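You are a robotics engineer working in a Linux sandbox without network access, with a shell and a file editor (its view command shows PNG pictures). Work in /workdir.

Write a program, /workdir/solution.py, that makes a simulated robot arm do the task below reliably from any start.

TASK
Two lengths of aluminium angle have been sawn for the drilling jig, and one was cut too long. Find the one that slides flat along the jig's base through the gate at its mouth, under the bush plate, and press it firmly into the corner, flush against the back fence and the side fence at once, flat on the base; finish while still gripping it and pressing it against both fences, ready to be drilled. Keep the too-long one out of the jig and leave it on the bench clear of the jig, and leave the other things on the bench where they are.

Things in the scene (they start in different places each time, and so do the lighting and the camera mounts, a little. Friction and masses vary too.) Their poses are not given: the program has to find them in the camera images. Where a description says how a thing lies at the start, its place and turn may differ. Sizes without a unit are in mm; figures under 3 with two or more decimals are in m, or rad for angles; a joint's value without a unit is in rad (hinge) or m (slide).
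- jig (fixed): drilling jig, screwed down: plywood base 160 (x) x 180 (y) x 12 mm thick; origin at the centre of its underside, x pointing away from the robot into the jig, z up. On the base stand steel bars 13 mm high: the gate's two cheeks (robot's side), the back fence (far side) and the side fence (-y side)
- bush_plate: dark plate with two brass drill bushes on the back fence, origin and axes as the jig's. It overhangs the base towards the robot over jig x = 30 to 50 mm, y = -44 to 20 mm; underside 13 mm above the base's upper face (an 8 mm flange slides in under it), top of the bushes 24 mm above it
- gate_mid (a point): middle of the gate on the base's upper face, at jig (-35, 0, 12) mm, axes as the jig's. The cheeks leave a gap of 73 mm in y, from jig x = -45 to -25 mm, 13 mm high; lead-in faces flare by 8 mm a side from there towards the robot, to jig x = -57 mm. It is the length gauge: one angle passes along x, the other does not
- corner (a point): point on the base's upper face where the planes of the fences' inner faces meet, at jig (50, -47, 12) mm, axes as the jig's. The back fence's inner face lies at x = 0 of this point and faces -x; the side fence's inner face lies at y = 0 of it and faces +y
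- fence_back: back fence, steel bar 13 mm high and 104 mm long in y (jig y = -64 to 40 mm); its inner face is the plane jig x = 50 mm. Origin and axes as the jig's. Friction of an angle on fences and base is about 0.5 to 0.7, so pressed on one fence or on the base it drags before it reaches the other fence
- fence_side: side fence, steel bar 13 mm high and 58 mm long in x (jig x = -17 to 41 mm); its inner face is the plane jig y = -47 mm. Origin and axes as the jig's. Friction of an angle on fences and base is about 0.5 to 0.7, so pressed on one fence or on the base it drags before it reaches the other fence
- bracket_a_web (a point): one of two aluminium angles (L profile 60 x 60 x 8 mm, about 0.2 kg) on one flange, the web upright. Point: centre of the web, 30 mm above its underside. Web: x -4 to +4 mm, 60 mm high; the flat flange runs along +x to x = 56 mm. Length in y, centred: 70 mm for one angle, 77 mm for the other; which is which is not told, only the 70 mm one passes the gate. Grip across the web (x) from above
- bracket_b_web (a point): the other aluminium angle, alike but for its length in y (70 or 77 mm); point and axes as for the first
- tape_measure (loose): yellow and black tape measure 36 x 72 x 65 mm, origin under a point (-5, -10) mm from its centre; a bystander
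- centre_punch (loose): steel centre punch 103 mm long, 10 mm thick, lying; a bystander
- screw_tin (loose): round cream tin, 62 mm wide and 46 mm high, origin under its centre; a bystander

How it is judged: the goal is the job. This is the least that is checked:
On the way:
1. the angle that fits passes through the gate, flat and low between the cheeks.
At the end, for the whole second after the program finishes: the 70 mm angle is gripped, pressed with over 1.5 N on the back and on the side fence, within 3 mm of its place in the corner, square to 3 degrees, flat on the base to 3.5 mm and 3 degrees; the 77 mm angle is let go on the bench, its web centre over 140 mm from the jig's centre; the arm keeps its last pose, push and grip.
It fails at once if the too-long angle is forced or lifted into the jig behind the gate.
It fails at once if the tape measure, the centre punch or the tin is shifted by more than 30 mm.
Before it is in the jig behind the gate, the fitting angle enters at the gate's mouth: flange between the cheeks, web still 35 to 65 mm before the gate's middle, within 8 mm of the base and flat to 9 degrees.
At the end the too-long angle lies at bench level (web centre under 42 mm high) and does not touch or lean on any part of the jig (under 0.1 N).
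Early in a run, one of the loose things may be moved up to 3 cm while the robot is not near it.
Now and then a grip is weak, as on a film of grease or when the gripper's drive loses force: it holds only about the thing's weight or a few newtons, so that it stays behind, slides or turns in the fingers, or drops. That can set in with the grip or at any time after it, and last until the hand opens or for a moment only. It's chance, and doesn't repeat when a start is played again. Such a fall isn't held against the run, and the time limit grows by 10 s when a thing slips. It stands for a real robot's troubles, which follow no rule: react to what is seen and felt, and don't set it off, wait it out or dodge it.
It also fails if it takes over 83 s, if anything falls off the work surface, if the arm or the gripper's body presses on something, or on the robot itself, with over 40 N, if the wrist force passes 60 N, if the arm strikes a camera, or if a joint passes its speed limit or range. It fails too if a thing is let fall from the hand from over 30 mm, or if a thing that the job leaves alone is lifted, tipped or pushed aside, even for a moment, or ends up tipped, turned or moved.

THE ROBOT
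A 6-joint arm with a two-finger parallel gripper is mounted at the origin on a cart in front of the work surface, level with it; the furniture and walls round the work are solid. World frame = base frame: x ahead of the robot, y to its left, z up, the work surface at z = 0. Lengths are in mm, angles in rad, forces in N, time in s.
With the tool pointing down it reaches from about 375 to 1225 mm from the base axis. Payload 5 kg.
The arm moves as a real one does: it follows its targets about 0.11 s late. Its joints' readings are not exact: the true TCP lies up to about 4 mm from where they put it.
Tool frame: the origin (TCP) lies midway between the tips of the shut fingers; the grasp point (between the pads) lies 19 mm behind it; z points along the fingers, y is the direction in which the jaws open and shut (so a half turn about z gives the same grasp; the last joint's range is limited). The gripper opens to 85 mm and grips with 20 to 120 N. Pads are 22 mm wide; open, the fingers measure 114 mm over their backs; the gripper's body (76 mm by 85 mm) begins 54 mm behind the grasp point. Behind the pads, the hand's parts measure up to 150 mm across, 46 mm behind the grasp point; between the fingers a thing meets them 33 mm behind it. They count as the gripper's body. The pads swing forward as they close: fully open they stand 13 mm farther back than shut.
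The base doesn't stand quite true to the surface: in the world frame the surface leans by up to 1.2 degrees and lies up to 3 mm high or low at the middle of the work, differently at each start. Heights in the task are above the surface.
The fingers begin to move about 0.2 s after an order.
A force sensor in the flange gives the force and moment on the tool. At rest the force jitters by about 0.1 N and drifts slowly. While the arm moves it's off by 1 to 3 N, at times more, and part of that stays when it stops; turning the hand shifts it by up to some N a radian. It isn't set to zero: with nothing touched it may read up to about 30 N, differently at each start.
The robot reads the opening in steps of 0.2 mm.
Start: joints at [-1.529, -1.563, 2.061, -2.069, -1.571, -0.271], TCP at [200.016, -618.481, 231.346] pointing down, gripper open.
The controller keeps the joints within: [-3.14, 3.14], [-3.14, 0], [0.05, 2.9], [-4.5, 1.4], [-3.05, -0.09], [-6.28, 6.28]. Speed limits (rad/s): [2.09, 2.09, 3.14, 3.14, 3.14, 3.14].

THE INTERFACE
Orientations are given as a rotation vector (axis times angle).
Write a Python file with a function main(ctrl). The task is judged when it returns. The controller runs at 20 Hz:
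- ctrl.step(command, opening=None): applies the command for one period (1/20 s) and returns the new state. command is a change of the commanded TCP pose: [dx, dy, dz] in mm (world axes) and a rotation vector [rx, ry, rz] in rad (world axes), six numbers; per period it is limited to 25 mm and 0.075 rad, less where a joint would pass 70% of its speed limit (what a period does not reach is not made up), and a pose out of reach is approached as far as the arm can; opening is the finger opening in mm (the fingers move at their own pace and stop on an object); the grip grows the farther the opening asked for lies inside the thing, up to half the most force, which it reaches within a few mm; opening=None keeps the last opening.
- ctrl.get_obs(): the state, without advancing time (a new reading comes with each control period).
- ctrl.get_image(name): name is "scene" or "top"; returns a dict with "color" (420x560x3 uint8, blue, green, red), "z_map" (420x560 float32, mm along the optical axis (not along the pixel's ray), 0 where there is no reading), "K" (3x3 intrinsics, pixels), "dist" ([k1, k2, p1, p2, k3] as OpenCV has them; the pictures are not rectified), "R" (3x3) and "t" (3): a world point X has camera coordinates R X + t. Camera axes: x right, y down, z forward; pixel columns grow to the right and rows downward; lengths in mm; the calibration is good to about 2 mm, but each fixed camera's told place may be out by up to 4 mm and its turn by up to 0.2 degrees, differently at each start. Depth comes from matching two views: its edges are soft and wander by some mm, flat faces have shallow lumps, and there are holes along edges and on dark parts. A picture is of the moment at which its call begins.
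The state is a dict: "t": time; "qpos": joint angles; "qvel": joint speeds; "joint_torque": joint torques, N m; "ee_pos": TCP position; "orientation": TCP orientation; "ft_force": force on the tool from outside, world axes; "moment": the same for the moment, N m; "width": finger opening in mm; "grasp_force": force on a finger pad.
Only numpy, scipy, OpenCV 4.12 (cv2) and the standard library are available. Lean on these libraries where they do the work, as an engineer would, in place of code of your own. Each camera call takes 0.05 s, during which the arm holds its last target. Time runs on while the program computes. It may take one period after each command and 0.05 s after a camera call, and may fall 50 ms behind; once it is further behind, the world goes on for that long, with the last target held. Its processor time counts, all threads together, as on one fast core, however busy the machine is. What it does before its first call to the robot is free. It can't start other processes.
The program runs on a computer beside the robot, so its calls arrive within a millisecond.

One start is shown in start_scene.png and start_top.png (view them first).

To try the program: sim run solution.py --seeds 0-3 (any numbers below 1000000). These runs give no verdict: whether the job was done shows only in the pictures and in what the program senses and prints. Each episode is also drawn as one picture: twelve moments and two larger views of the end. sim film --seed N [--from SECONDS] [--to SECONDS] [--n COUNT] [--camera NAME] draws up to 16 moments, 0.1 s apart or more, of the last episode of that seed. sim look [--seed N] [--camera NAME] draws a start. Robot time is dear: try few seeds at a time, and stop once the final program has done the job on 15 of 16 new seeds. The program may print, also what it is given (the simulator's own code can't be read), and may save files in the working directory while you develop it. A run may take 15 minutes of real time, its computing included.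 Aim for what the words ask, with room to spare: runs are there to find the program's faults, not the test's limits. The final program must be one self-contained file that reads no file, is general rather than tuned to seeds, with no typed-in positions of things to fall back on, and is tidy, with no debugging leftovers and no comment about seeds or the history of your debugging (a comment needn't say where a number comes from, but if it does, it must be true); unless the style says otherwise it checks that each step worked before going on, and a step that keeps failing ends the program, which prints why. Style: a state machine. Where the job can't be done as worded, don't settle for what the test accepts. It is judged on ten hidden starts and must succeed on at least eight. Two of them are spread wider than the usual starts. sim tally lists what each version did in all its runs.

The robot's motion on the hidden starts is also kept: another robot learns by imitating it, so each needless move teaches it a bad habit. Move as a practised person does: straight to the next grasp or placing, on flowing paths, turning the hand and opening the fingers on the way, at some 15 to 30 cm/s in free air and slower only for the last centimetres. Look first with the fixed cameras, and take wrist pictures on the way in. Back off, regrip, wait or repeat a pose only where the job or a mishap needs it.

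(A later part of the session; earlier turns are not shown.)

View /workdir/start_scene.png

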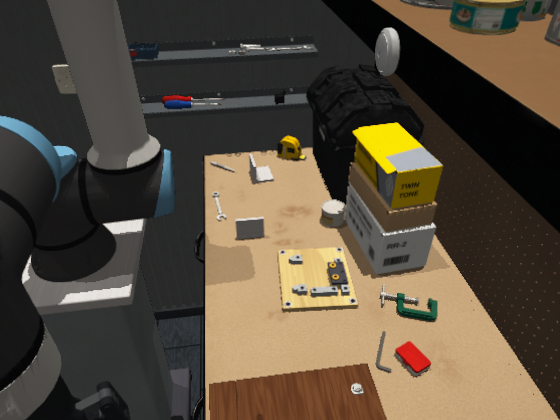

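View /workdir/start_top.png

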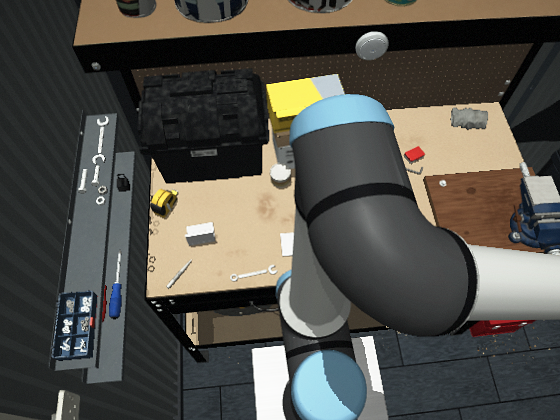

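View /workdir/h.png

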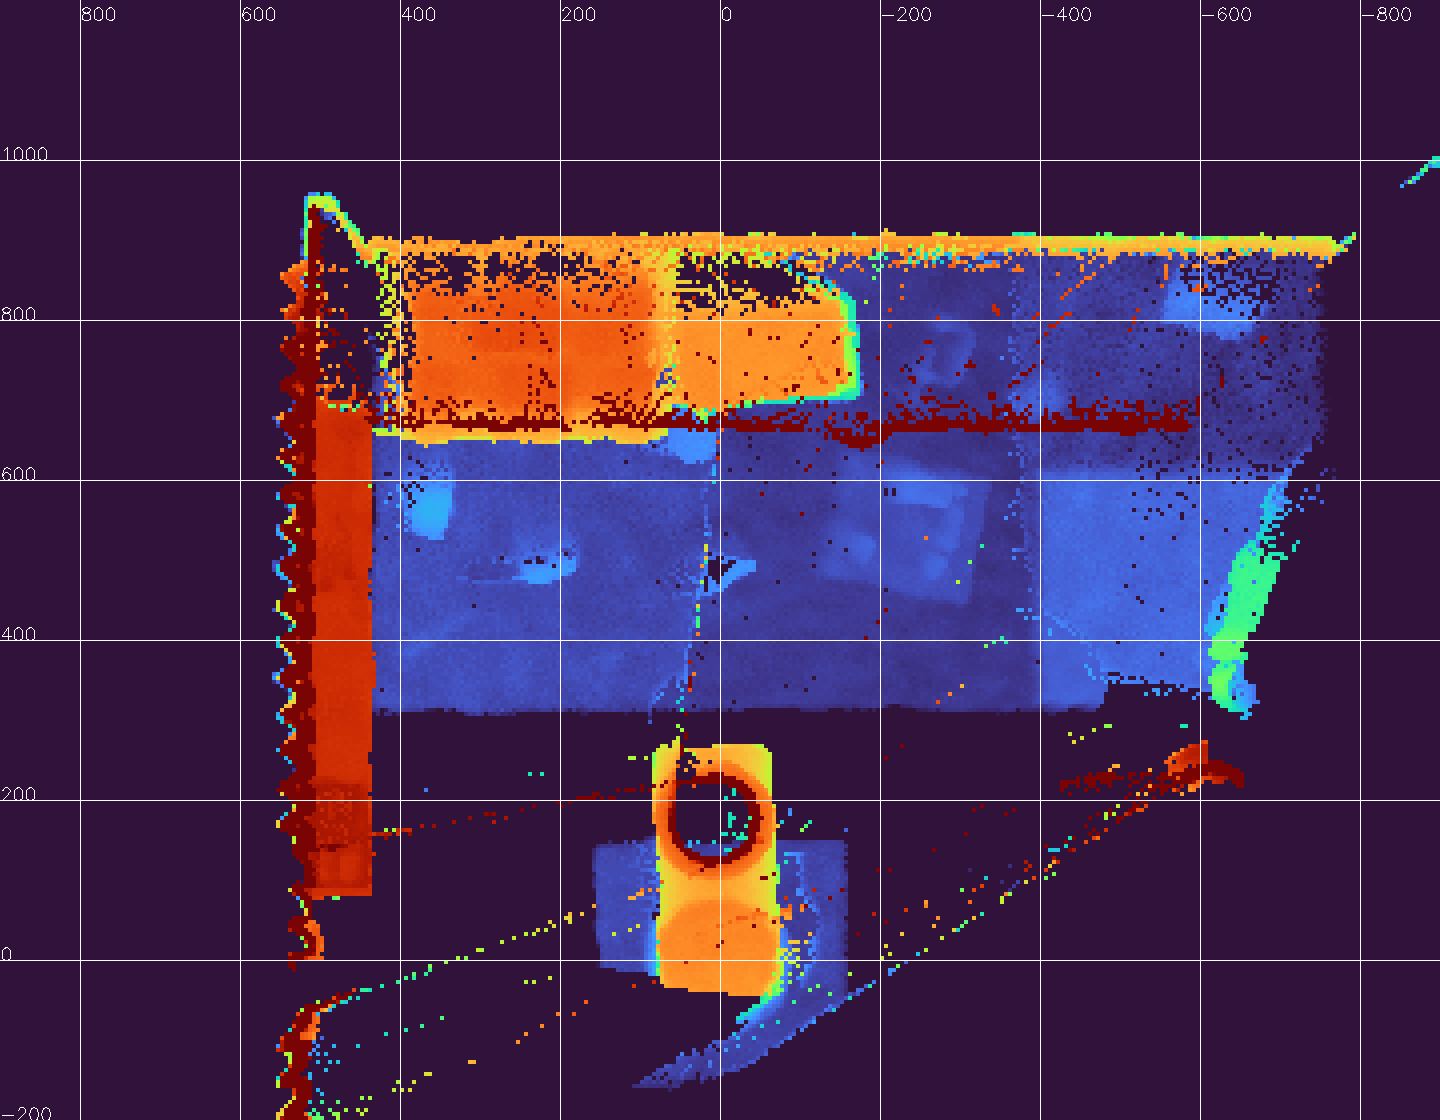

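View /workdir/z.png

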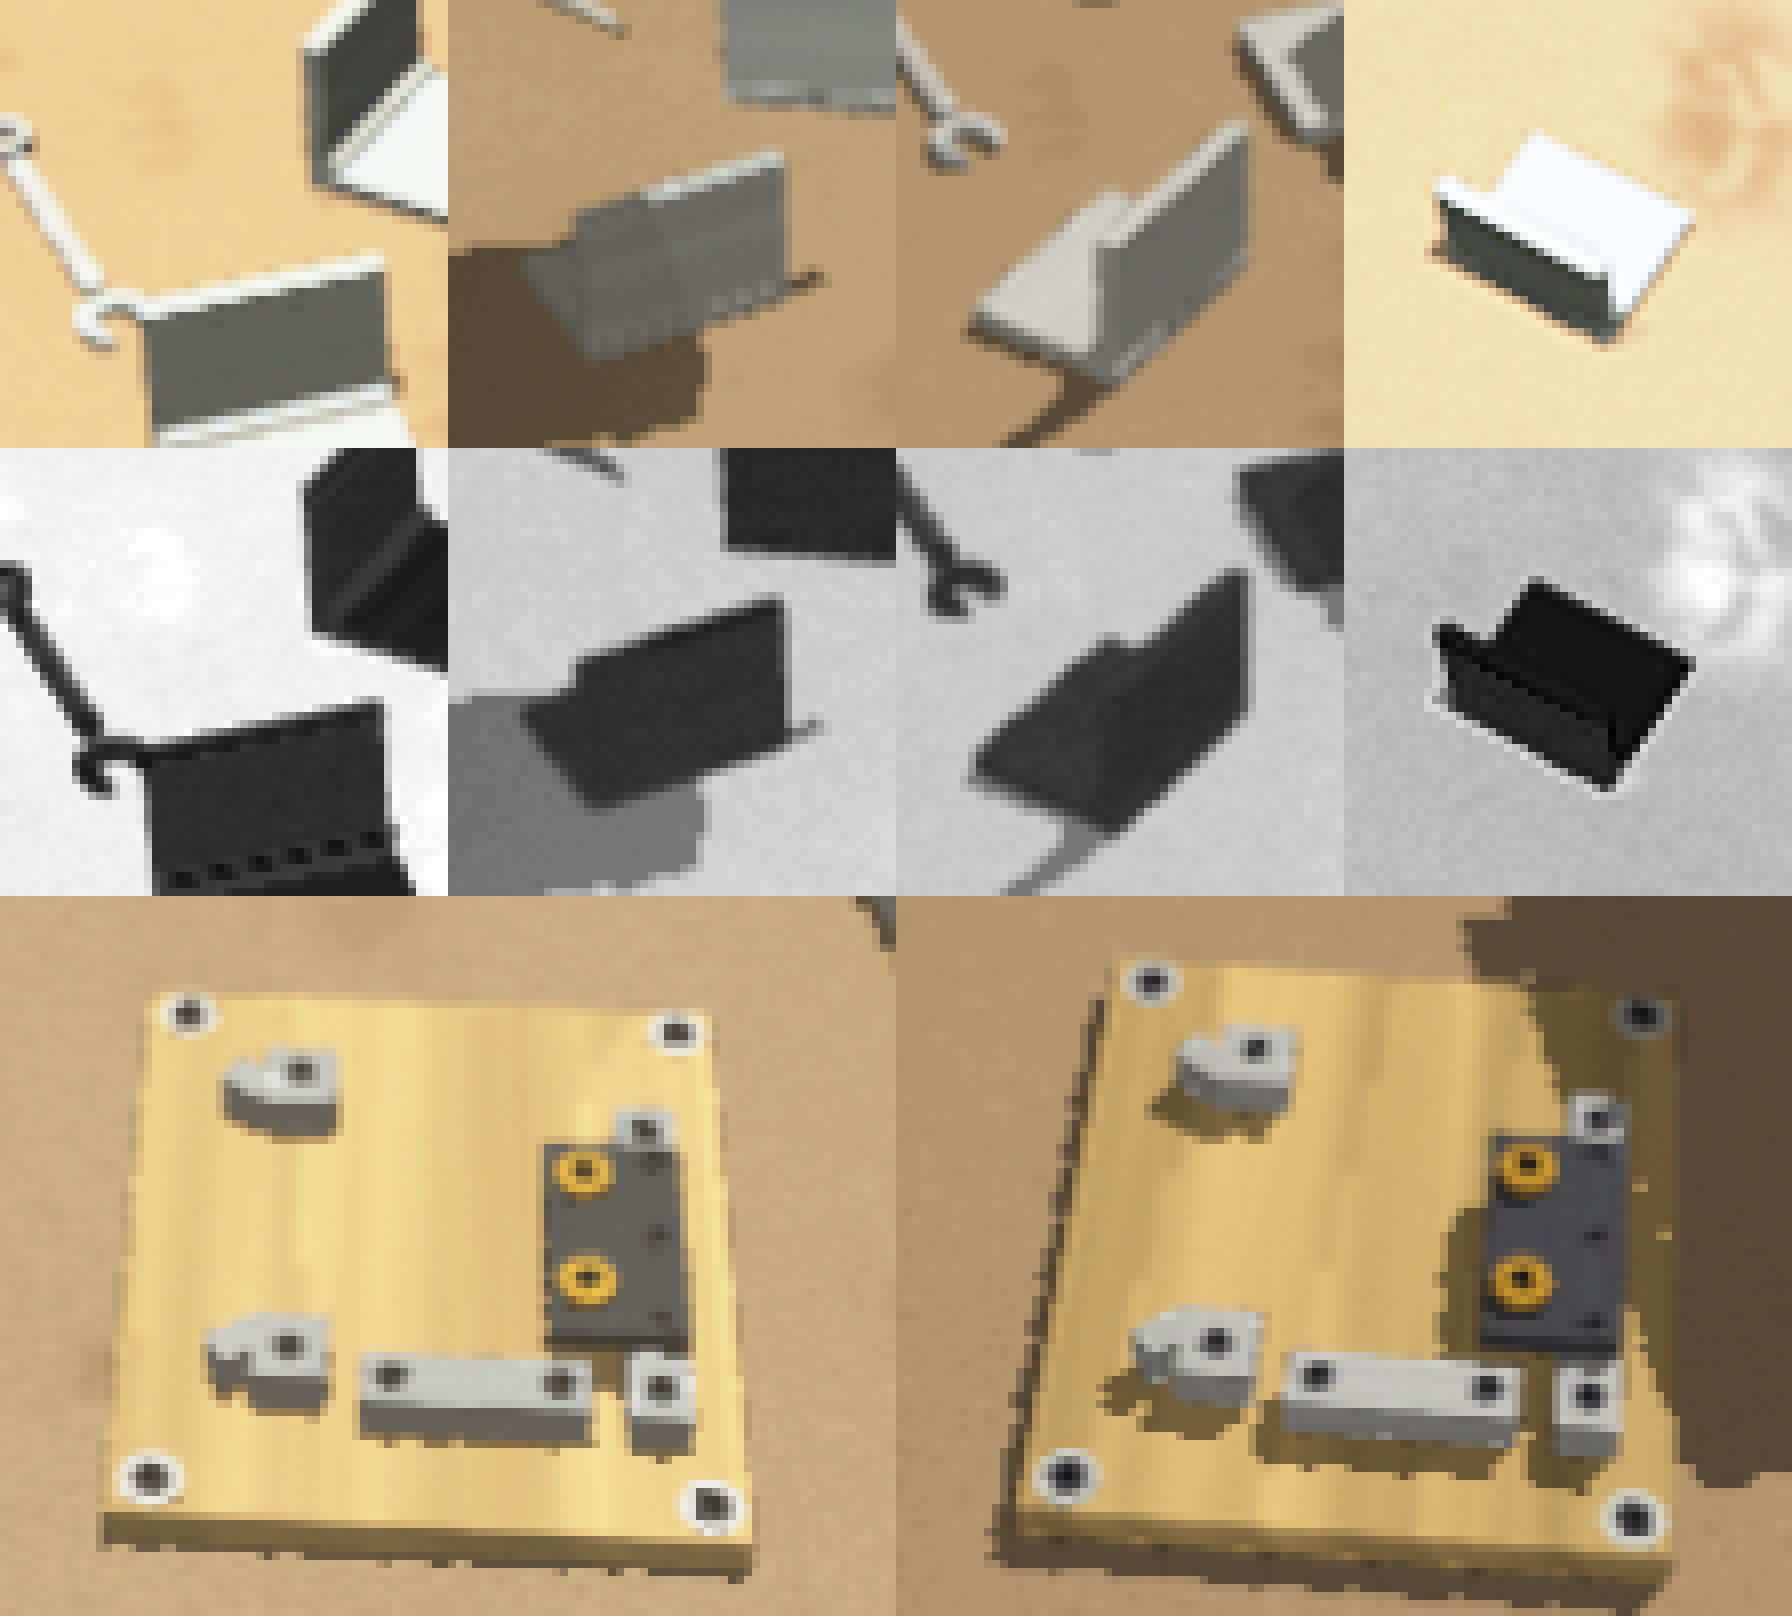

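```bash
cd /workdir; cat > p0.py <<'E'
import pickle,cv2,numpy as np
from scipy.optimize import least_squares
class View:
    def __init__(s,c):
        s.K=np.array(c['K']);s.R=np.array(c['R']);s.t=np.array(c['t']);s.dist=np.array(c['dist']);s.c=c['color'];s.z=c['z_map']
        u,v=np.meshgrid(np.arange(560.),np.arange(420.))
        p=cv2.undistortPoints(np.stack([u,v],-1).reshape(-1,1,2),s.K,s.dist).reshape(420,560,2)
        s.X=(np.dstack([p,np.ones((420,560))])*s.z[...,None]-s.t)@s.R
        f=s.c.astype(np.float32);s.w=f[...,2]-f[...,0];s.y=f.mean(2)
        X=s.X;m=(s.z>0)&(abs(X[...,2])<18)&(X[...,0]>300)&(s.w>.15*s.y)
        P=X[m];A=np.c_[P[:,0]-500,P[:,1],np.ones(len(P))];k=np.ones(len(P),bool)
        for th in (8,6,5,4,4,4):
            c=np.linalg.lstsq(A[k],P[k,2],rcond=None)[0];k=abs(A@c-P[:,2])<th
        s.pl=c;s.n=k.sum();s.h=X[...,2]-((X[...,0]-500)*c[0]+X[...,1]*c[1]+c[2])
    def proj(s,P):
        return cv2.projectPoints(np.asarray(P,float).reshape(-1,3),cv2.Rodrigues(s.R)[0],s.t,s.K,s.dist)[0][:,0]
if __name__=='__main__':
    ims=[];rs=[]
    for k in range(16):
        d=pickle.load(open(f'd/s{k}.pkl','rb'));a=View(d['scene']);b=View(d['top'])
        print(k,np.degrees(a.pl[:2]).round(2),a.pl[2].round(1),np.degrees(b.pl[:2]).round(2),b.pl[2].round(1),a.n,b.n)
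        if k<4:
            rs.append(np.vstack([cv2.applyColorMap(np.clip(v.h*12+128,0,255).astype(np.uint8),cv2.COLORMAP_TURBO)[100:,130:] for v in (a,b)]))
            x,y=np.meshgrid(np.arange(420,635,.5),np.arange(-100,-360,-.5))
            P=np.dstack([x,y,(x-500)*a.pl[0]+y*a.pl[1]+a.pl[2]+25])
            uv=a.proj(P).reshape(*x.shape,2).astype(np.float32)
            ims.append(cv2.remap(a.c,uv,None,cv2.INTER_CUBIC))
    cv2.imwrite('z.png',np.vstack([np.hstack(rs),np.hstack(ims)]))
E
python3 p0.py
```

View /workdir/z.png

```text
0 [-0.15  0.81] 2.6 [-0.01  0.64] 6.7 42835 15484
1 [-0.96 -0.05] -4.5 [-1.11  0.04] 3.6 42499 16753
2 [0.29 0.92] -4.4 [0.28 0.82] 0.2 41310 15096
3 [1.19 0.08] -7.5 [0.91 0.15] 0.4 40212 15506
4 [-0.71 -0.3 ] 4.4 [-0.8  -0.15] 1.5 42963 15756
5 [-0.01  0.85] -2.8 [-2.32 -0.49] 0.8 43318 10727
6 [-0.83  0.04] 3.9 [-0.83  0.05] 5.3 41783 16395
7 [0.53 0.89] 0.3 [0.43 0.81] -0.6 42806 15929
8 [-0.29 -0.31] 2.2 [-0.39 -0.05] -2.3 42405 14144
9 [-0.67 -0.23] -0.5 [-1.11 -0.6 ] 0.4 43937 14447
10 [-0.69  0.46] 3.0 [-2.61 -0.74] -0.6 44227 11225
11 [ 0.3  -0.52] -3.1 [ 0.29 -0.43] -4.7 40471 14171
12 [ 0.83 -0.77] -4.4 [ 0.79 -0.47] 6.6 42359 14070
13 [-0.51  0.23] -1.6 [-0.46  0.22] 0.5 42833 16720
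14 [ 0.59 -0.41] 2.0 [ 0.29 -0.51] 4.9 43207 14846
15 [0.26 0.92] -3.8 [-1.69 -0.51] -2.2 41927 10646
```

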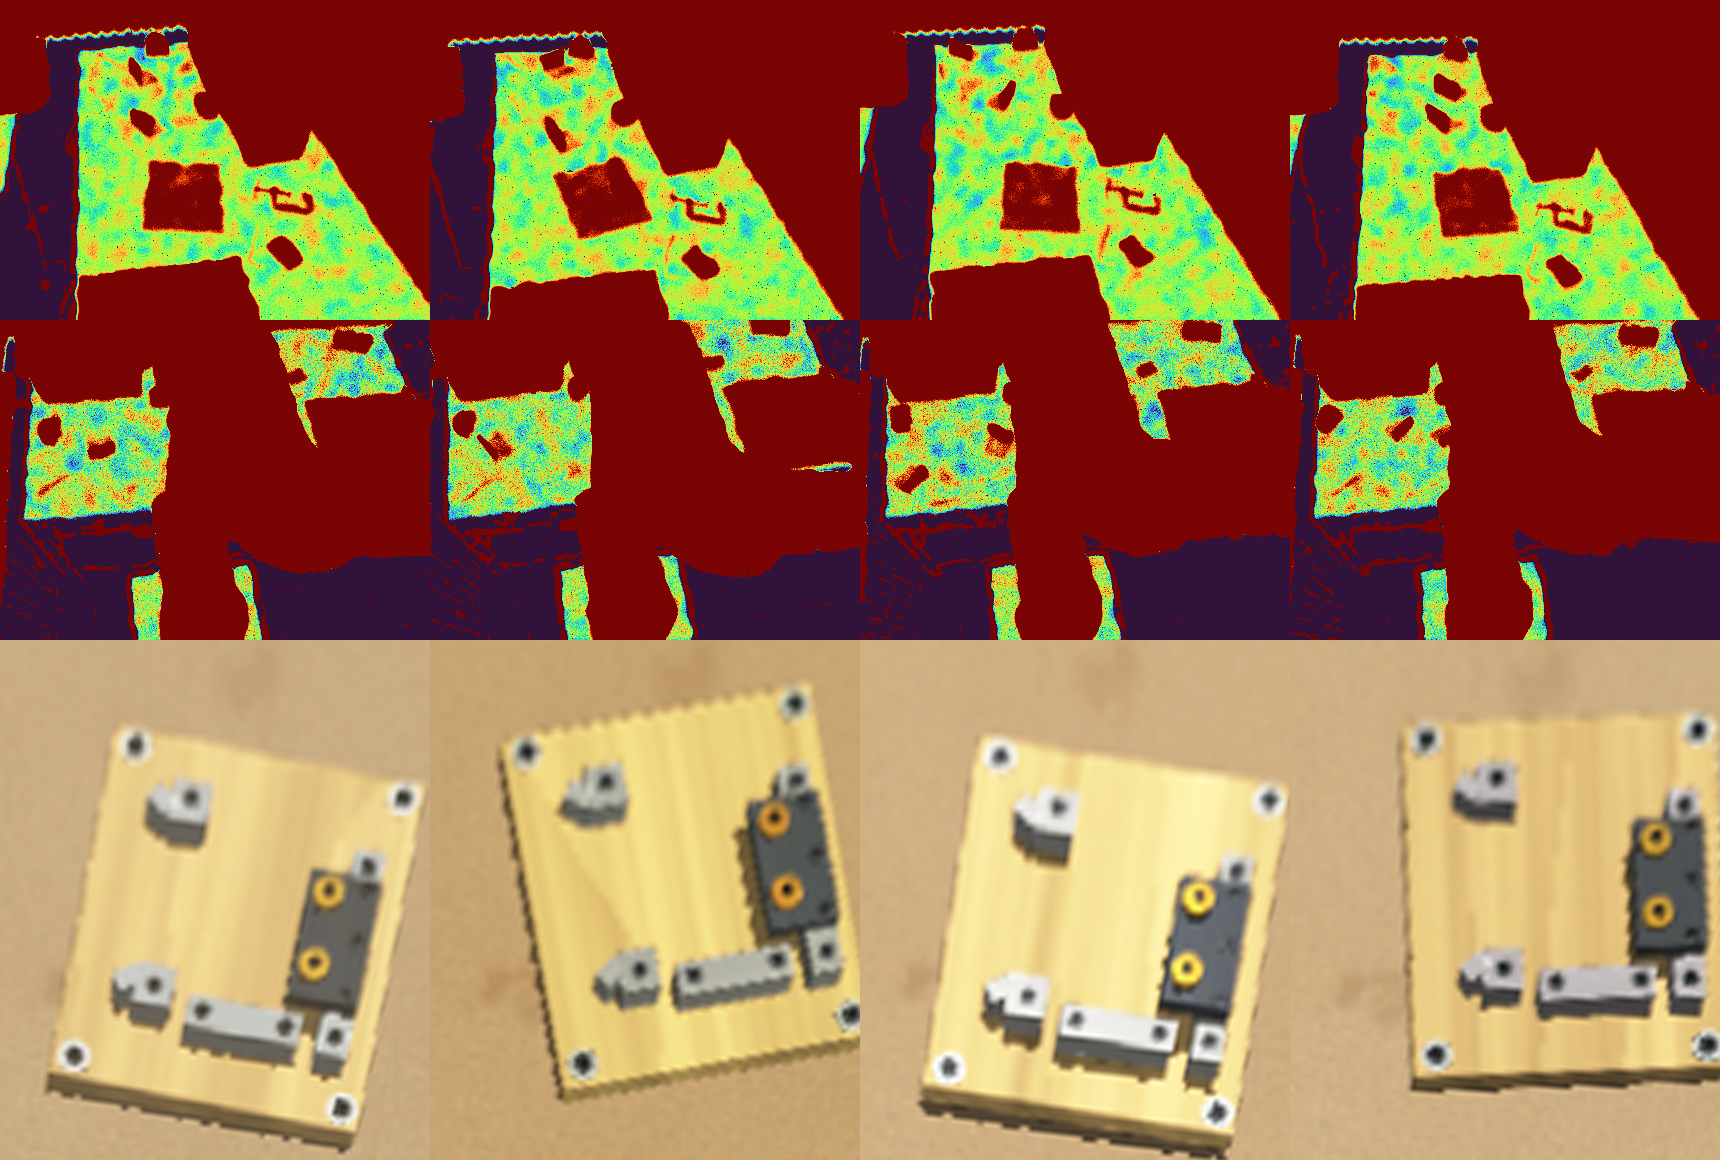

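```bash
cd /workdir; cat > per.py <<'E'
import cv2
import numpy as np
from scipy import ndimage
from scipy.optimize import least_squares
from scipy.spatial.transform import Rotation

# ---------------------------------------------------------------- geometry (mm)

SHORT, LONG = 70.0, 77.0
HALF_WEB, LEG, THICK, TIP = 4.0, 60.0, 8.0, 56.0
BASE_TOP = 12.0
# Dark screw heads and bush bores in the jig's frame, measured from pictures.
JIG_MARKS = np.array([
    (-70, 80, 13), (70, 80, 13), (-70, -80, 13), (70, -80, 13),
    (-35, 47.5, 25), (-35, -47.5, 25), (-9, -55, 25), (33, -55, 25),
    (58, 32, 25), (58, -56, 25), (40, 8, 36), (40, -30, 36)], float)
BOX_CORNERS = np.array([(i, j, k) for i in (0, 1) for j in (0, 1) for k in (0, 1)], float)


class Frame:
    """A rigid pose: rotation R and origin p."""

    def __init__(self, R, p):
        self.R, self.p = R, np.asarray(p, float)

    def to_world(self, points):
        return np.asarray(points, float) @ self.R.T + self.p

    def to_local(self, points):
        return (np.asarray(points, float) - self.p) @ self.R

    def moved(self, x=0.0, y=0.0, z=0.0, yaw=0.0, roll=0.0):
        return Frame(self.R @ rot_z(yaw) @ rot_x(roll), self.to_world((x, y, z)))

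    def yaw_of(self, other):
        x, y, _ = other.R[:, 0] @ self.R
        return np.arctan2(y, x)


def rot_z(a):
    c, s = np.cos(a), np.sin(a)
    return np.array([[c, -s, 0], [s, c, 0], [0, 0, 1]])


def rot_x(a):
    c, s = np.cos(a), np.sin(a)
    return np.array([[1, 0, 0], [0, c, -s], [0, s, c]])


def wrap(a, period=2 * np.pi):
    return (a + period / 2) % period - period / 2


def plane_frame(plane):
    """Frame lying in the plane z = a x + b y + c, over the world's origin."""
    a, b, c = plane
    return Frame(Rotation.from_rotvec((b, -a, 0)).as_matrix(), (0, 0, c))


def box(low, high):
    return np.asarray(low) + BOX_CORNERS * np.subtract(high, low)


def angle_boxes(length):
    """Web and flange of an angle; the origin lies under the web's centre."""
    h = length / 2
    return (box((-HALF_WEB, -h, THICK), (HALF_WEB, h, LEG)),
            box((-HALF_WEB, -h, 0), (TIP, h, THICK)))


def sample(image, uv):
    uv = np.asarray(uv, np.float32)
    out = cv2.remap(image, uv.reshape(-1, 1, 2), None, cv2.INTER_LINEAR,
                    borderMode=cv2.BORDER_REPLICATE)
    return out.reshape(uv.shape[:-1])


# ---------------------------------------------------------------- seeing

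class Camera:
    """A fixed camera with its latest picture and the bench as it sees it."""

    def __init__(self, shot):
        self.K, self.dist = np.array(shot["K"]), np.array(shot["dist"])
        self.R, self.t = np.array(shot["R"]), np.array(shot["t"])
        self.centre = -self.t @ self.R
        rows, cols = shot["z_map"].shape
        grid = np.dstack(np.meshgrid(np.arange(cols), np.arange(rows))).astype(np.float32)
        flat = cv2.undistortPoints(grid.reshape(-1, 1, 2), self.K, self.dist).reshape(rows, cols, 2)
        self.rays = (np.dstack([flat, np.ones((rows, cols))]) @ self.R).astype(np.float32)
        self.update(shot)
        self.plane = self.fit_bench()
        self.bench = plane_frame(self.plane)

    def update(self, shot):
        colour = shot["color"].astype(np.float32)
        self.depth = shot["z_map"]
        self.bright = colour[..., 2].copy()
        self.warmth = self.bright - colour[..., 0]      # about nil on metal, high on wood

    def fit_bench(self):
        """The lowest large wooden plane near z = 0."""
        ok = ((self.depth > 0) & (self.warmth > 0.12 * self.bright))[::3, ::3]
        pts = (self.rays[::3, ::3] * self.depth[::3, ::3, None])[ok] + self.centre
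        pts = pts[(np.abs(pts[:, 2]) < 25) & (pts[:, 0] > 250)]
        A = np.c_[pts[:, :2], np.ones(len(pts))]
        slopes = np.linspace(-0.024, 0.024, 9)
        votes = []
        for a in slopes:
            for b in slopes:
                level = pts[::2, 2] - a * pts[::2, 0] - b * pts[::2, 1]
                count = np.bincount(np.clip(level + 60, 0, 120).astype(int))
                count = np.convolve(count, np.ones(5), "same")
                votes.append((count.max(), a, b, count.argmax() - 59.5))
        plane = np.array(max(votes)[1:])
        for _ in range(5):
            near = np.abs(A @ plane - pts[:, 2]) < 4.5
            plane = np.linalg.lstsq(A[near], pts[near, 2], rcond=None)[0]
        return plane

    def project(self, points):
        c = points @ self.R.T + self.t
        xy = c[..., :2] / c[..., 2:]
        r2 = (xy ** 2).sum(-1, keepdims=True)
        k1, k2, p1, p2, k3 = self.dist
        xy = (xy * (1 + r2 * (k1 + r2 * (k2 + r2 * k3)) + 2 * xy @ [[p2], [p1]]) + r2 * (p2, p1))
        return xy * self.K.diagonal()[:2] + self.K[:2, 2]

    def cloud(self):
        """Every pixel's point in the bench's frame; NaN where there is no depth."""
        R = self.bench.R.astype(np.float32)
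        origin = self.bench.to_local(self.centre).astype(np.float32)
        depth = np.where(self.depth > 0, self.depth, np.float32("nan"))
        return (self.rays @ R) * depth[..., None] + origin

    def greyness(self):
        """1 on bare metal, 0 on wood, in light or in shade."""
        return np.clip((0.24 - self.warmth / (self.bright + 5)) / 0.12, 0, 1)


def find_jig(cam):
    """The jig's frame from its screw heads and bushes, or None."""
    log = np.log(cam.bright + 10)
    spots = cv2.morphologyEx(log, cv2.MORPH_BLACKHAT, cv2.getStructuringElement(cv2.MORPH_ELLIPSE, (7, 7)))
    blob = cv2.GaussianBlur(log, (0, 0), 1.2)
    dxx, dyy, dxy = (cv2.Sobel(blob, cv2.CV_32F, *d, scale=0.25) for d in ((2, 0), (0, 2), (1, 1)))
    roundness = (dxx + dyy) / 2 - np.hypot((dxx - dyy) / 2, dxy)
    response = cv2.dilate(np.clip(roundness, 0, 0.06), np.ones((3, 3)))

    cell, pad = 3.0, 40
    xs, ys = np.arange(200, 1000, cell), np.arange(-700, 600, cell)
    gx, gy = np.meshgrid(xs, ys, indexing="ij")
    layers = {}
    for z in set(JIG_MARKS[:, 2]):
        uv = cam.project(cam.bench.to_world(np.dstack([gx, gy, np.full_like(gx, z)])))
        layers[z] = cv2.remap(response, uv.astype(np.float32), None, cv2.INTER_LINEAR)
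    nx, ny = len(xs) - 2 * pad, len(ys) - 2 * pad
    best = []
    for yaw in np.radians(np.arange(-60, 61, 2)):
        offsets = np.rint(JIG_MARKS @ rot_z(yaw).T / cell).astype(int) + pad
        score = sum(layers[z][i:i + nx, j:j + ny] for (i, j, _), z in zip(offsets, JIG_MARKS[:, 2]))
        i, j = np.unravel_index(score.argmax(), score.shape)
        best.append((score[i, j], xs[i + pad], ys[j + pad], yaw))
    _, x, y, yaw = max(best)
    jig = cam.bench.moved(x, y, 0, yaw)

    for reach in (3, 2):
        found = [peak_near(roundness, uv, reach) for uv in cam.project(jig.to_world(JIG_MARKS))]
        seen = np.array([f is not None for f in found])
        if seen.sum() < 7:
            return None
        spots = np.array([f for f in found if f is not None])
        fit = least_squares(lambda v: (cam.project(jig.moved(*v).to_world(JIG_MARKS[seen])) - spots).ravel(),
                            np.zeros(4), loss="soft_l1", f_scale=0.2, x_scale=(1, 1, 1, 0.01))
        jig = jig.moved(*fit.x)
    jig.dbg=(found,max(best)[0],np.median(np.abs(fit.fun)))
    return jig if np.median(np.abs(fit.fun)) < 0.6 else None


def peak_near(image, uv, reach):
    """Sub-pixel place of the image's highest point within reach of uv, or None."""
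    u, v = np.rint(uv).astype(int)
    if not (reach < u < image.shape[1] - reach - 1 and reach < v < image.shape[0] - reach - 1):
        return None
    _, top, _, (du, dv) = cv2.minMaxLoc(image[v - reach:v + reach + 1, u - reach:u + reach + 1])
    u, v = u + du - reach, v + dv - reach
    patch = image[v - 1:v + 2, u - 1:u + 2]
    if top < 0.02 or patch.max() > top:
        return None
    weight = np.clip(patch - 0.3 * top, 0, None)
    return np.array([u, v]) + np.array(ndimage.center_of_mass(weight))[::-1] - 1
E
cat > cal.py <<'E'
from per import *
import pickle,time
import per
D=[pickle.load(open(f'd/s{k}.pkl','rb')) for k in range(16)]
cams=[];J=[]
for k,d in enumerate(D):
    t=time.time();c=Camera(d['scene']);c2=Camera(d['top']);t1=time.time();j=find_jig(c);cams.append(c);J.append(j)
    print(k,c.bench.to_local(j.p).round(1),np.degrees(c.bench.yaw_of(j)).round(1),sum(f is not None for f in j.dbg[0]),np.round(j.dbg[1:],2),np.degrees(c.plane[:2]-c2.plane[:2]).round(2),(c.plane@[500,0,1]).round(1),(c2.plane@[500,0,1]).round(1),round(t1-t,2),round(time.time()-t1,2))
def f(v):
    M=JIG_MARKS.copy();M[:,:2]+=v[:24].reshape(12,2);r=[]
    for i,(c,j) in enumerate(zip(cams,J)):
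        jj=j.moved(*v[24+4*i:28+4*i]);uv=c.project(jj.to_world(M))
        r+=[uv[n]-p for n,p in enumerate(j.dbg[0]) if p is not None]
        r.append([c.bench.to_local(jj.p)[2]*.05])
    r.append(M[:4,:2].sum(0)*10);r.append([10*(M[0,0]+M[1,0]-M[2,0]-M[3,0]),10*(M[0,1]-M[1,1]+M[2,1]-M[3,1])])
    return np.concatenate(r)
s=least_squares(f,np.zeros(24+64),loss='soft_l1',f_scale=.3)
print((JIG_MARKS[:,:2]+s.x[:24].reshape(12,2)).round(1),np.median(abs(s.fun)))
print([round(c.bench.to_local(j.moved(*s.x[24+4*i:28+4*i]).p)[2],1) for i,(c,j) in enumerate(zip(cams,J))])
E
OMP_NUM_THREADS=1 python3 cal.py
```

```text
0 [ 540.7 -232.8    0.6] -11.2 12 [0.7  0.15] [-0.15  0.15] 2.5 6.7 0.06 0.07
1 [ 5.510e+02 -2.111e+02 -2.000e-01] 10.2 12 [0.72 0.16] [ 0.26 -0.07] -4.5 3.7 0.05 0.05
2 [ 5.464e+02 -2.360e+02 -3.000e-01] -9.5 12 [0.64 0.12] [-0.34 -0.06] -4.5 -0.4 0.05 0.06
3 [ 561.4 -213.9   -1.8] 1.9 12 [0.7  0.09] [ 0.24 -0.13] -7.5 0.4 0.05 0.05
4 [ 549.7 -194.4   -4.9] -9.5 12 [0.72 0.07] [ 0.16 -0.12] 4.4 1.4 0.05 0.06
5 [ 566.4 -156.8   -4.5] -4.9 11 [0.61 0.09] [ 0.14 -0.12] -2.8 -4.7 0.05 0.05
6 [ 520.5 -262.2   -1.8] -2.9 12 [0.71 0.1 ] [ 0.   -0.01] 3.8 5.4 0.05 0.05
7 [ 540.9 -210.4   -4.9] -6.5 12 [0.67 0.15] [-0.24 -0.14] 0.4 -1.1 0.06 0.06
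8 [ 536.9 -168.3   -5.9] 6.6 11 [0.6  0.12] [ 0.09 -0.28] 2.2 -2.2 0.05 0.06
9 [ 484.3 -154.2   -1.9] 6.4 10 [0.62 0.14] [0.33 0.3 ] -0.5 0.1 0.06 0.06
10 [ 560.9 -155.    -2.5] -8.3 11 [0.65 0.14] [ 0.22 -0.04] 3.0 -6.4 0.05 0.05
11 [ 463.5 -243.6   -2.7] -10.7 12 [0.72 0.1 ] [-0.08 -0.14] -3.1 -4.7 0.05 0.05
12 [ 570.3 -158.    -1.9] -7.5 10 [0.61 0.11] [ 0.06 -0.19] -4.4 6.9 0.06 0.06
13 [ 533.9 -207.3   -3.3] -5.7 12 [0.72 0.16] [0.17 0.11] -1.5 0.7 0.05 0.05
14 [ 569.6 -172.6   -4.4] 8.3 10 [0.61 0.14] [0.26 0.1 ] 2.0 4.8 0.06 0.05
15 [ 501.5 -231.6   -2.4] -10.6 12 [0.72 0.12] [ 0.15 -0.05] -3.8 -8.9 0.05 0.05
[[-69.   80. ]
 [ 69.   79.9]
 [-69.1 -80. ]
 [ 69.1 -79.9]
 [-36.   48.3]
 [-35.9 -46.9]
 [ -9.9 -54.4]
 [ 32.1 -54.8]
 [ 57.2  32. ]
 [ 57.4 -54.7]
 [ 39.2   7.2]
 [ 39.1 -29.3]] 0.06500992511695358
[np.float64(2.5), np.float64(2.3), np.float64(2.5), np.float64(1.5), np.float64(-1.9), np.float64(-1.4), np.float64(-0.3), np.float64(-1.9), np.float64(-3.2), np.float64(1.1), np.float64(0.9), np.float64(-0.4), np.float64(0.6), np.float64(0.3), np.float64(-1.7), np.float64(0.2)]
```

```bash
cd /workdir; python3 - <<'E'
s=open('per.py').read()
a=s.index('JIG_MARKS = ');b=s.index('BOX_CORNERS = ')
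s=s[:a]+'''JIG_MARKS = np.array([
    (-68.1, 79.3, 13), (69.9, 79.3, 13), (-68.1, -80.7, 13), (69.9, -80.7, 13),
    (-35, 47.6, 25), (-35, -47.6, 25), (-9, -55.2, 25), (33, -55.4, 25),
    (58.1, 31.3, 25), (58.2, -55.4, 25), (40, 6.5, 36), (40, -30, 36)])
'''+s[b:]
s=s.replace('''    spots = cv2.morphologyEx(log, cv2.MORPH_BLACKHAT, cv2.getStructuringElement(cv2.MORPH_ELLIPSE, (7, 7)))\n''','')
s+='''

def hull_of(uv):
    """Indices of the convex hull, and the outward normals of its edges."""
    order = cv2.convexHull(uv.astype(np.float32), returnPoints=False)[:, 0]
    edge = uv[np.roll(order, -1)] - uv[order]
    normal = edge[:, ::-1] * (1, -1) / np.maximum(np.hypot(*edge.T), 1e-9)[:, None]
    return order, normal


def inside_hull(corners, uv):
    order, normal = hull_of(corners)
    return (uv @ normal.T - (corners[order] * normal).sum(1)).max(1) < 0


def outline(cam, pose, length, hidden=()):
    """Points on an angle's outline (own frame) and the outline's normals in the picture.

    hidden: solids (corners in the world) that may stand before or behind the outline."""
    boxes = angle_boxes(length)
    corners = [cam.project(pose.to_world(b)) for b in boxes]
    points, normals = [], []
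    for solid, uv in zip(boxes, corners):
        order, normal = hull_of(uv)
        for a, b, n in zip(order, np.roll(order, -1), normal):
            span = np.hypot(*(uv[b] - uv[a]))
            share = np.arange(1.0, span - 0.9, 1.0)[:, None] / max(span, 1)
            points.append(solid[a] + share * (solid[b] - solid[a]))
            normals.append(np.tile(n, (len(share), 1)))
    points, normals = np.vstack(points), np.vstack(normals)
    uv = cam.project(pose.to_world(points))
    keep = np.ones(len(uv), bool)
    for solid in corners + [cam.project(h) for h in hidden]:
        keep &= ~inside_hull(solid, uv + 0.3 * normals) & ~inside_hull(solid, uv + 2 * normals)
    return points[keep], normals[keep]


def find_edges(cam, uv, normals, reach):
    """Offsets along the normals of the steps from metal to wood, and whether each is sound."""
    steps = np.arange(-reach - 1.5, reach + 1.51, 0.25)
    line = uv[:, None] + steps[:, None] * normals[:, None]
    warmth, bright = sample(cam.warmth, line), sample(cam.bright, line)
    inner, middle, outer = warmth[:, :-12], warmth[:, 6:-6], warmth[:, 12:]
    rise = outer - inner
    metal = inner < 0.16 * bright[:, :-12] + 4
    excess = middle - (inner + outer) / 2
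    slope = warmth[:, 8:-4] - warmth[:, 4:-8]
    score = np.where(metal & (rise > 14), slope, 0) * np.exp(-0.5 * (steps[6:-6] / (reach + 0.5)) ** 2)
    rows, at = np.arange(len(uv)), score.argmax(1)
    offset = steps[6:-6][at] - excess[rows, at] / np.maximum(slope[rows, at], 1)
    return offset, (score[rows, at] > 4) & (np.abs(offset) < reach + 0.3)


class Sighting:
    """An angle fitted to one picture."""

    def __init__(self, pose, length, spread, support):
        self.pose, self.length, self.spread, self.support = pose, length, spread, support


POSE_STEPS = np.array([1, 1, 1, 0.02, 0.02, 1])


def fit_angle(cam, pose, length, slack, reaches=(3, 2, 1, 1), hidden=()):
    """Pull an angle's outline onto the picture's edges.

    slack: how far x, y, z, yaw, roll and the length may be expected to differ."""
    v, slack = np.zeros(6), np.maximum(slack, 1e-4)

    def place(points, v):
        stretched = points * (1, (length + v[5]) / length, 1)
        return cam.project(pose.moved(*v[:5]).to_world(stretched))

    for reach in reaches:
        points, normals = outline(cam, pose.moved(*v[:5]), length, hidden)
        if len(points) < 12:
            return None
        uv = place(points, v)
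        offset, sound = find_edges(cam, uv, normals, reach)
        J = np.stack([((place(points, v + d) - uv) * normals).sum(1) / d.sum()
                      for d in np.diag(POSE_STEPS * 0.1)], 1)
        change = np.zeros(6)
        for scale in (1.5, 0.8, 0.4, 0.3):
            weight = sound / (1 + ((offset - J @ change) / (scale * np.sqrt(reach))) ** 2) / 0.5 ** 2
            H = J.T @ (J * weight[:, None]) + np.diag(slack ** -2.0)
            change = np.linalg.solve(H, J.T @ (weight * offset) - v / slack ** 2)
        v += change
    support = np.mean(sound & (np.abs(offset - J @ change) < 0.6))
    s = Sighting(pose.moved(*v[:5]), length + v[5], np.sqrt(np.linalg.inv(H).diagonal()), support)
    s.dbg=(uv+normals*offset[:,None],sound,place(points,v))
    return s


ON_BENCH = np.array([15, 15, 0, 0.4, 0, 6])


def find_angles(cam):
    """Sightings of the angles that stand in view, the best first."""
    cloud, grey = cam.cloud(), cam.greyness()
    height = cloud[..., 2]
    raised = (height > 28) & (height < 85) & (grey > 0.7) & (cloud[..., 0] > 280)
    pts = cloud[raised]
    origin, cell = pts[:, :2].min(0), 5.0
    index = ((pts[:, :2] - origin) / cell).astype(int)
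    count = np.zeros(index.max(0) + 1)
    np.add.at(count, tuple(index.T), 1)
    labels, n = ndimage.label(ndimage.uniform_filter(count, 3) > 0.5)
    owner = labels[tuple(index.T)]
    found = []
    for k in range(1, n + 1):
        web = pts[owner == k]
        if len(web) < 25 or np.ptp(web[:, :2], axis=0).max() > 130 or not 42 < np.percentile(web[:, 2], 95) < 72:
            continue
        tries = [fit_angle(cam, pose, (SHORT + LONG) / 2, ON_BENCH) for pose in rough_poses(cam, grey, web)]
        tries = [s for s in tries if s and np.median(np.abs(s.pose.to_local(cam.bench.to_world(web))[:, 0])) < 12]
        if tries:
            found.append(max(tries, key=lambda s: s.support))
    return sorted(found, key=lambda s: -s.support)


def rough_poses(cam, grey, web):
    """The few poses near a web's points whose silhouettes match the picture best."""
    centre = cam.bench.moved(*web[:, :2].mean(0))
    uv0 = cam.project(centre.to_world((0, 0, 20)))
    per_mm = cam.project(centre.to_world([(1, 0, 20), (0, 1, 20)])) - uv0
    half, reach = 36, 7
    corner = np.rint(uv0) - half
    window = cv2.getRectSubPix(grey, (2 * (half + reach) + 1,) * 2, tuple(np.rint(uv0)))
    yaws = np.radians(np.arange(0, 360, 10))
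    matches = []
    for yaw in yaws:
        shape = np.zeros((2 * half + 1,) * 2, np.uint8)
        for solid in angle_boxes((SHORT + LONG) / 2):
            uv = cam.project(centre.moved(yaw=yaw).to_world(solid)) - corner
            cv2.fillConvexPoly(shape, cv2.convexHull(np.rint(uv * 16).astype(np.int32)), 1, shift=4)
        shape = shape.astype(np.float32)
        rim = shape - cv2.GaussianBlur(shape, (0, 0), 2.5)
        _, score, _, at = cv2.minMaxLoc(cv2.matchTemplate(window, rim, cv2.TM_CCORR))
        shift = np.subtract(at, reach) @ np.linalg.inv(per_mm)
        matches.append((score / np.linalg.norm(rim), centre.moved(*shift, 0, yaw)))
    scores = np.array([m[0] for m in matches])
    peaks = np.flatnonzero(scores == ndimage.maximum_filter1d(scores, 5, mode="wrap"))
    return [matches[i][1] for i in sorted(peaks, key=lambda i: -scores[i])[:3]]
'''
open('per.py','w').write(s)
E
cat > t1.py <<'E'
from per import *
import pickle,time,sys
tiles=[]
for k in range(16):
    d=pickle.load(open(f'd/s{k}.pkl','rb'))
    for n in ('scene','top'):
        c=Camera(d[n]);t=time.time();F=find_angles(c);t=time.time()-t
        print(k,n,round(t,2))
        for s in F:
            print('     ',s.pose.p.round(1),np.degrees(c.bench.yaw_of(s.pose)).round(1),'L %.1f +- %.1f sup %.2f'%(s.length,s.spread[5],s.support))
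            if s.support>.3 and n=='scene':
                m=np.rint(s.dbg[2].mean(0)).astype(int)-24
                im=cv2.resize(d[n]['color'][m[1]:m[1]+48,m[0]:m[0]+48],None,fx=5,fy=5,interpolation=0)
                for p,ok,q in zip(*s.dbg):
                    cv2.circle(im,tuple(np.rint((q-m)*5+2).astype(int)),1,(255,0,0),-1)
                    if ok:cv2.circle(im,tuple(np.rint((p-m)*5+2).astype(int)),1,(0,0,255),-1)
                cv2.putText(im,'%d %.1f'%(k,s.length),(0,15),0,.5,(0,0,0));tiles.append(im)
while len(tiles)%7:tiles.append(tiles[0]*0)
cv2.imwrite('z.png',np.vstack([np.hstack(tiles[i:i+7]) for i in range(0,len(tiles),7)]))
E
OMP_NUM_THREADS=1 python3 t1.py
```

View /workdir/z.png

```text
0 scene 0.09
      [484.5 222.8   5.7] 11.7 L 76.9 +- 1.1 sup 1.00
      [477.5 -12.4   2.4] 36.1 L 69.2 +- 0.7 sup 0.94
0 top 0.12
      [485.7 214.3   9.1] 12.6 L 76.6 +- 0.6 sup 0.99
      [ 8.191e+02 -5.998e+02 -1.000e-01] -10.6 L 74.3 +- 1.9 sup 0.28
      [532.2 344.4  10.6] 171.7 L 73.6 +- 5.9 sup 0.21
1 scene 0.12
      [467.  -37.1  -3.9] 23.6 L 68.7 +- 0.7 sup 0.93
      [494.7 320.2  -4.6] -60.2 L 76.2 +- 0.6 sup 0.91
      [650.3  36.2  -7. ] 20.7 L 74.4 +- 5.9 sup 0.11
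1 top 0.12
      [488.  316.    4.1] -60.5 L 75.6 +- 0.5 sup 1.00
      [547.3 371.6   2.8] 163.2 L 70.8 +- 1.8 sup 0.20
2 scene 0.12
      [512.9  94.7  -2.9] 151.6 L 71.5 +- 0.9 sup 0.98
      [395.  348.8   0.6] 45.9 L 76.1 +- 1.1 sup 0.74
      [573.2 350.    1.6] 1.4 L 72.5 +- 5.7 sup 0.17
2 top 0.18
      [400.9 340.6   4.3] 46.4 L 76.8 +- 0.6 sup 0.99
      [519.1  87.2   1.3] 151.1 L 71.6 +- 0.5 sup 0.95
      [649.5  30.3   1.8] -18.0 L 73.5 +- 5.9 sup 0.25
      [560.2 364.9   6.6] -29.3 L 73.8 +- 5.9 sup 0.19
3 scene 0.07
      [505.   36.7  -7.3] 37.3 L 68.8 +- 0.7 sup 1.00
      [542.2 175.2  -6.4] 45.9 L 75.9 +- 0.8 sup 1.00
3 top 0.15
      [540.8 169.6   1.7] 45.9 L 75.9 +- 0.6 sup 1.00
      [503.7  31.9   0.6] 36.7 L 69.5 +- 0.7 sup 0.73
      [ 803.6 -594.3    3.3] -14.8 L 73.4 +- 5.9 sup 0.36
      [552.  413.7   2.8] 52.4 L 73.8 +- 5.9 sup 0.18
4 scene 0.08
      [434.6 157.    4.4] -127.4 L 68.4 +- 0.5 sup 1.00
      [502.  282.5   2.9] 152.1 L 74.9 +- 1.2 sup 0.99
4 top 0.15
      [434.8 156.    1.9] -126.6 L 68.8 +- 0.5 sup 1.00
      [5.034e+02 2.807e+02 4.000e-01] 151.1 L 75.7 +- 0.5 sup 1.00
      [ 5.359e+02  3.432e+02 -3.000e-01] 154.8 L 81.5 +- 3.0 sup 0.19
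5 scene 0.08
      [ 4.930e+02  1.678e+02 -3.000e-01] -34.7 L 68.1 +- 0.7 sup 0.98
      [445.8  15.4  -2.6] -81.0 L 76.2 +- 0.4 sup 0.97
5 top 0.15
      [493.2 164.7  -1.9] -36.2 L 68.9 +- 0.6 sup 1.00
      [ 819.2 -601.1  -15.6] -7.7 L 76.7 +- 2.3 sup 0.35
      [644.7  29.2  -4.5] -19.1 L 73.3 +- 5.9 sup 0.24
      [559.9 416.8   2.2] 52.1 L 73.9 +- 5.9 sup 0.19
6 scene 0.08
      [469.2  -9.    4.3] 120.3 L 76.0 +- 0.6 sup 1.00
      [513.5 197.6   3.8] -28.5 L 69.3 +- 0.8 sup 0.99
6 top 0.14
      [513.7 195.1   5.4] -29.4 L 69.1 +- 0.6 sup 1.00
      [644.6  31.7   3.4] -30.0 L 73.0 +- 5.9 sup 0.24
      [566.6 400.4   4.8] -52.5 L 73.5 +- 5.9 sup 0.13
7 scene 0.07
      [ 4.444e+02 -1.860e+01 -4.000e-01] -147.7 L 68.3 +- 0.5 sup 0.97
      [414.  381.2   5.5] -61.2 L 75.3 +- 0.7 sup 0.63
7 top 0.11
      [417.  380.9   4.6] -61.4 L 76.7 +- 0.5 sup 0.98
      [571.6 350.7   6.1] 178.4 L 73.5 +- 5.9 sup 0.21
8 scene 0.11
      [542.6  58.    1.7] -148.5 L 75.2 +- 0.6 sup 0.97
      [4.859e+02 3.570e+02 3.000e-01] -115.2 L 68.6 +- 0.6 sup 0.77
      [665.5  32.    1.2] 76.2 L 74.0 +- 5.9 sup 0.20
8 top 0.16
      [484.4 358.2  -2.3] -114.9 L 69.2 +- 0.5 sup 1.00
      [541.   59.3  -2.5] -147.4 L 76.5 +- 0.5 sup 0.96
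      [563.4 362.3  -2.8] 138.9 L 74.3 +- 2.3 sup 0.22
9 scene 0.08
      [522.2 135.8  -1.4] -50.5 L 76.3 +- 0.6 sup 0.98
      [407.4 290.7  -0.7] -34.5 L 69.0 +- 0.9 sup 0.94
9 top 0.16
      [416.3 283.3  -1.2] -35.4 L 69.8 +- 0.6 sup 0.96
      [530.5 129.2  -1.7] -51.3 L 76.7 +- 0.6 sup 0.93
      [564.9 421.8  -5.1] 52.1 L 73.8 +- 5.9 sup 0.19
10 scene 0.08
      [469.8 228.4   5.3] 144.7 L 75.0 +- 1.1 sup 1.00
      [482.1 100.7   4.1] -69.4 L 69.1 +- 0.4 sup 0.99
10 top 0.12
      [472.  224.9  -4. ] 144.3 L 77.1 +- 0.5 sup 1.00
      [484.7  96.3  -5.3] -69.5 L 70.3 +- 0.6 sup 1.00
11 scene 0.08
      [449.5  60.9  -3.9] 141.0 L 78.0 +- 0.9 sup 0.94
      [548.3 202.9  -4.7] -166.6 L 70.0 +- 0.8 sup 0.93
11 top 0.17
      [450.1  61.4  -5.5] 140.5 L 77.0 +- 0.5 sup 1.00
      [547.8 203.4  -5.8] -165.6 L 70.2 +- 0.5 sup 1.00
      [533.2 380.5  -7. ] -50.6 L 73.9 +- 5.9 sup 0.17
12 scene 0.08
      [537.7 147.6  -5.8] -110.6 L 69.8 +- 0.4 sup 1.00
      [529.6 314.7  -8.2] 136.9 L 75.1 +- 1.2 sup 0.92
12 top 0.16
      [526.7 308.3   4.1] 136.0 L 75.9 +- 0.5 sup 1.00
      [534.2 143.6   5.9] -110.3 L 69.1 +- 0.6 sup 0.98
      [561.1 385.6   3.8] 134.8 L 70.9 +- 5.9 sup 0.22
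13 scene 0.08
      [454.9 132.9  -0.5] 27.5 L 68.0 +- 0.9 sup 1.00
      [562.6 238.8  -1. ] 69.8 L 76.3 +- 0.6 sup 1.00
13 top 0.18
      [458.7 128.7   1.5] 27.6 L 70.8 +- 0.6 sup 1.00
      [5.664e+02 2.347e+02 5.000e-01] 70.0 L 76.9 +- 0.6 sup 1.00
      [683.1  41.9  -1.4] -125.3 L 73.0 +- 5.9 sup 0.24
      [567.7 410.9   1. ] 161.9 L 73.8 +- 5.9 sup 0.18
14 scene 0.08
      [5.182e+02 2.699e+02 3.000e-01] 73.6 L 69.5 +- 0.7 sup 1.00
      [457.7 136.5   0.6] 111.5 L 75.6 +- 0.6 sup 0.99
14 top 0.15
      [516.7 272.8   2.5] 74.1 L 68.8 +- 0.6 sup 1.00
      [456.  139.7   3.3] 111.2 L 76.6 +- 0.5 sup 0.99
      [554.8 393.4   1.7] 137.5 L 71.5 +- 5.9 sup 0.21
15 scene 0.09
      [445.9  52.3  -3.2] -25.4 L 75.6 +- 0.6 sup 0.98
      [4.481e+02 2.617e+02 1.000e-01] -114.1 L 69.2 +- 0.5 sup 0.98
15 top 0.12
      [448.9 262.5  -4.5] -113.3 L 68.6 +- 0.5 sup 0.94
      [456.7  74.5  -7.7] -26.6 L 73.5 +- 6.0 sup 0.24
```

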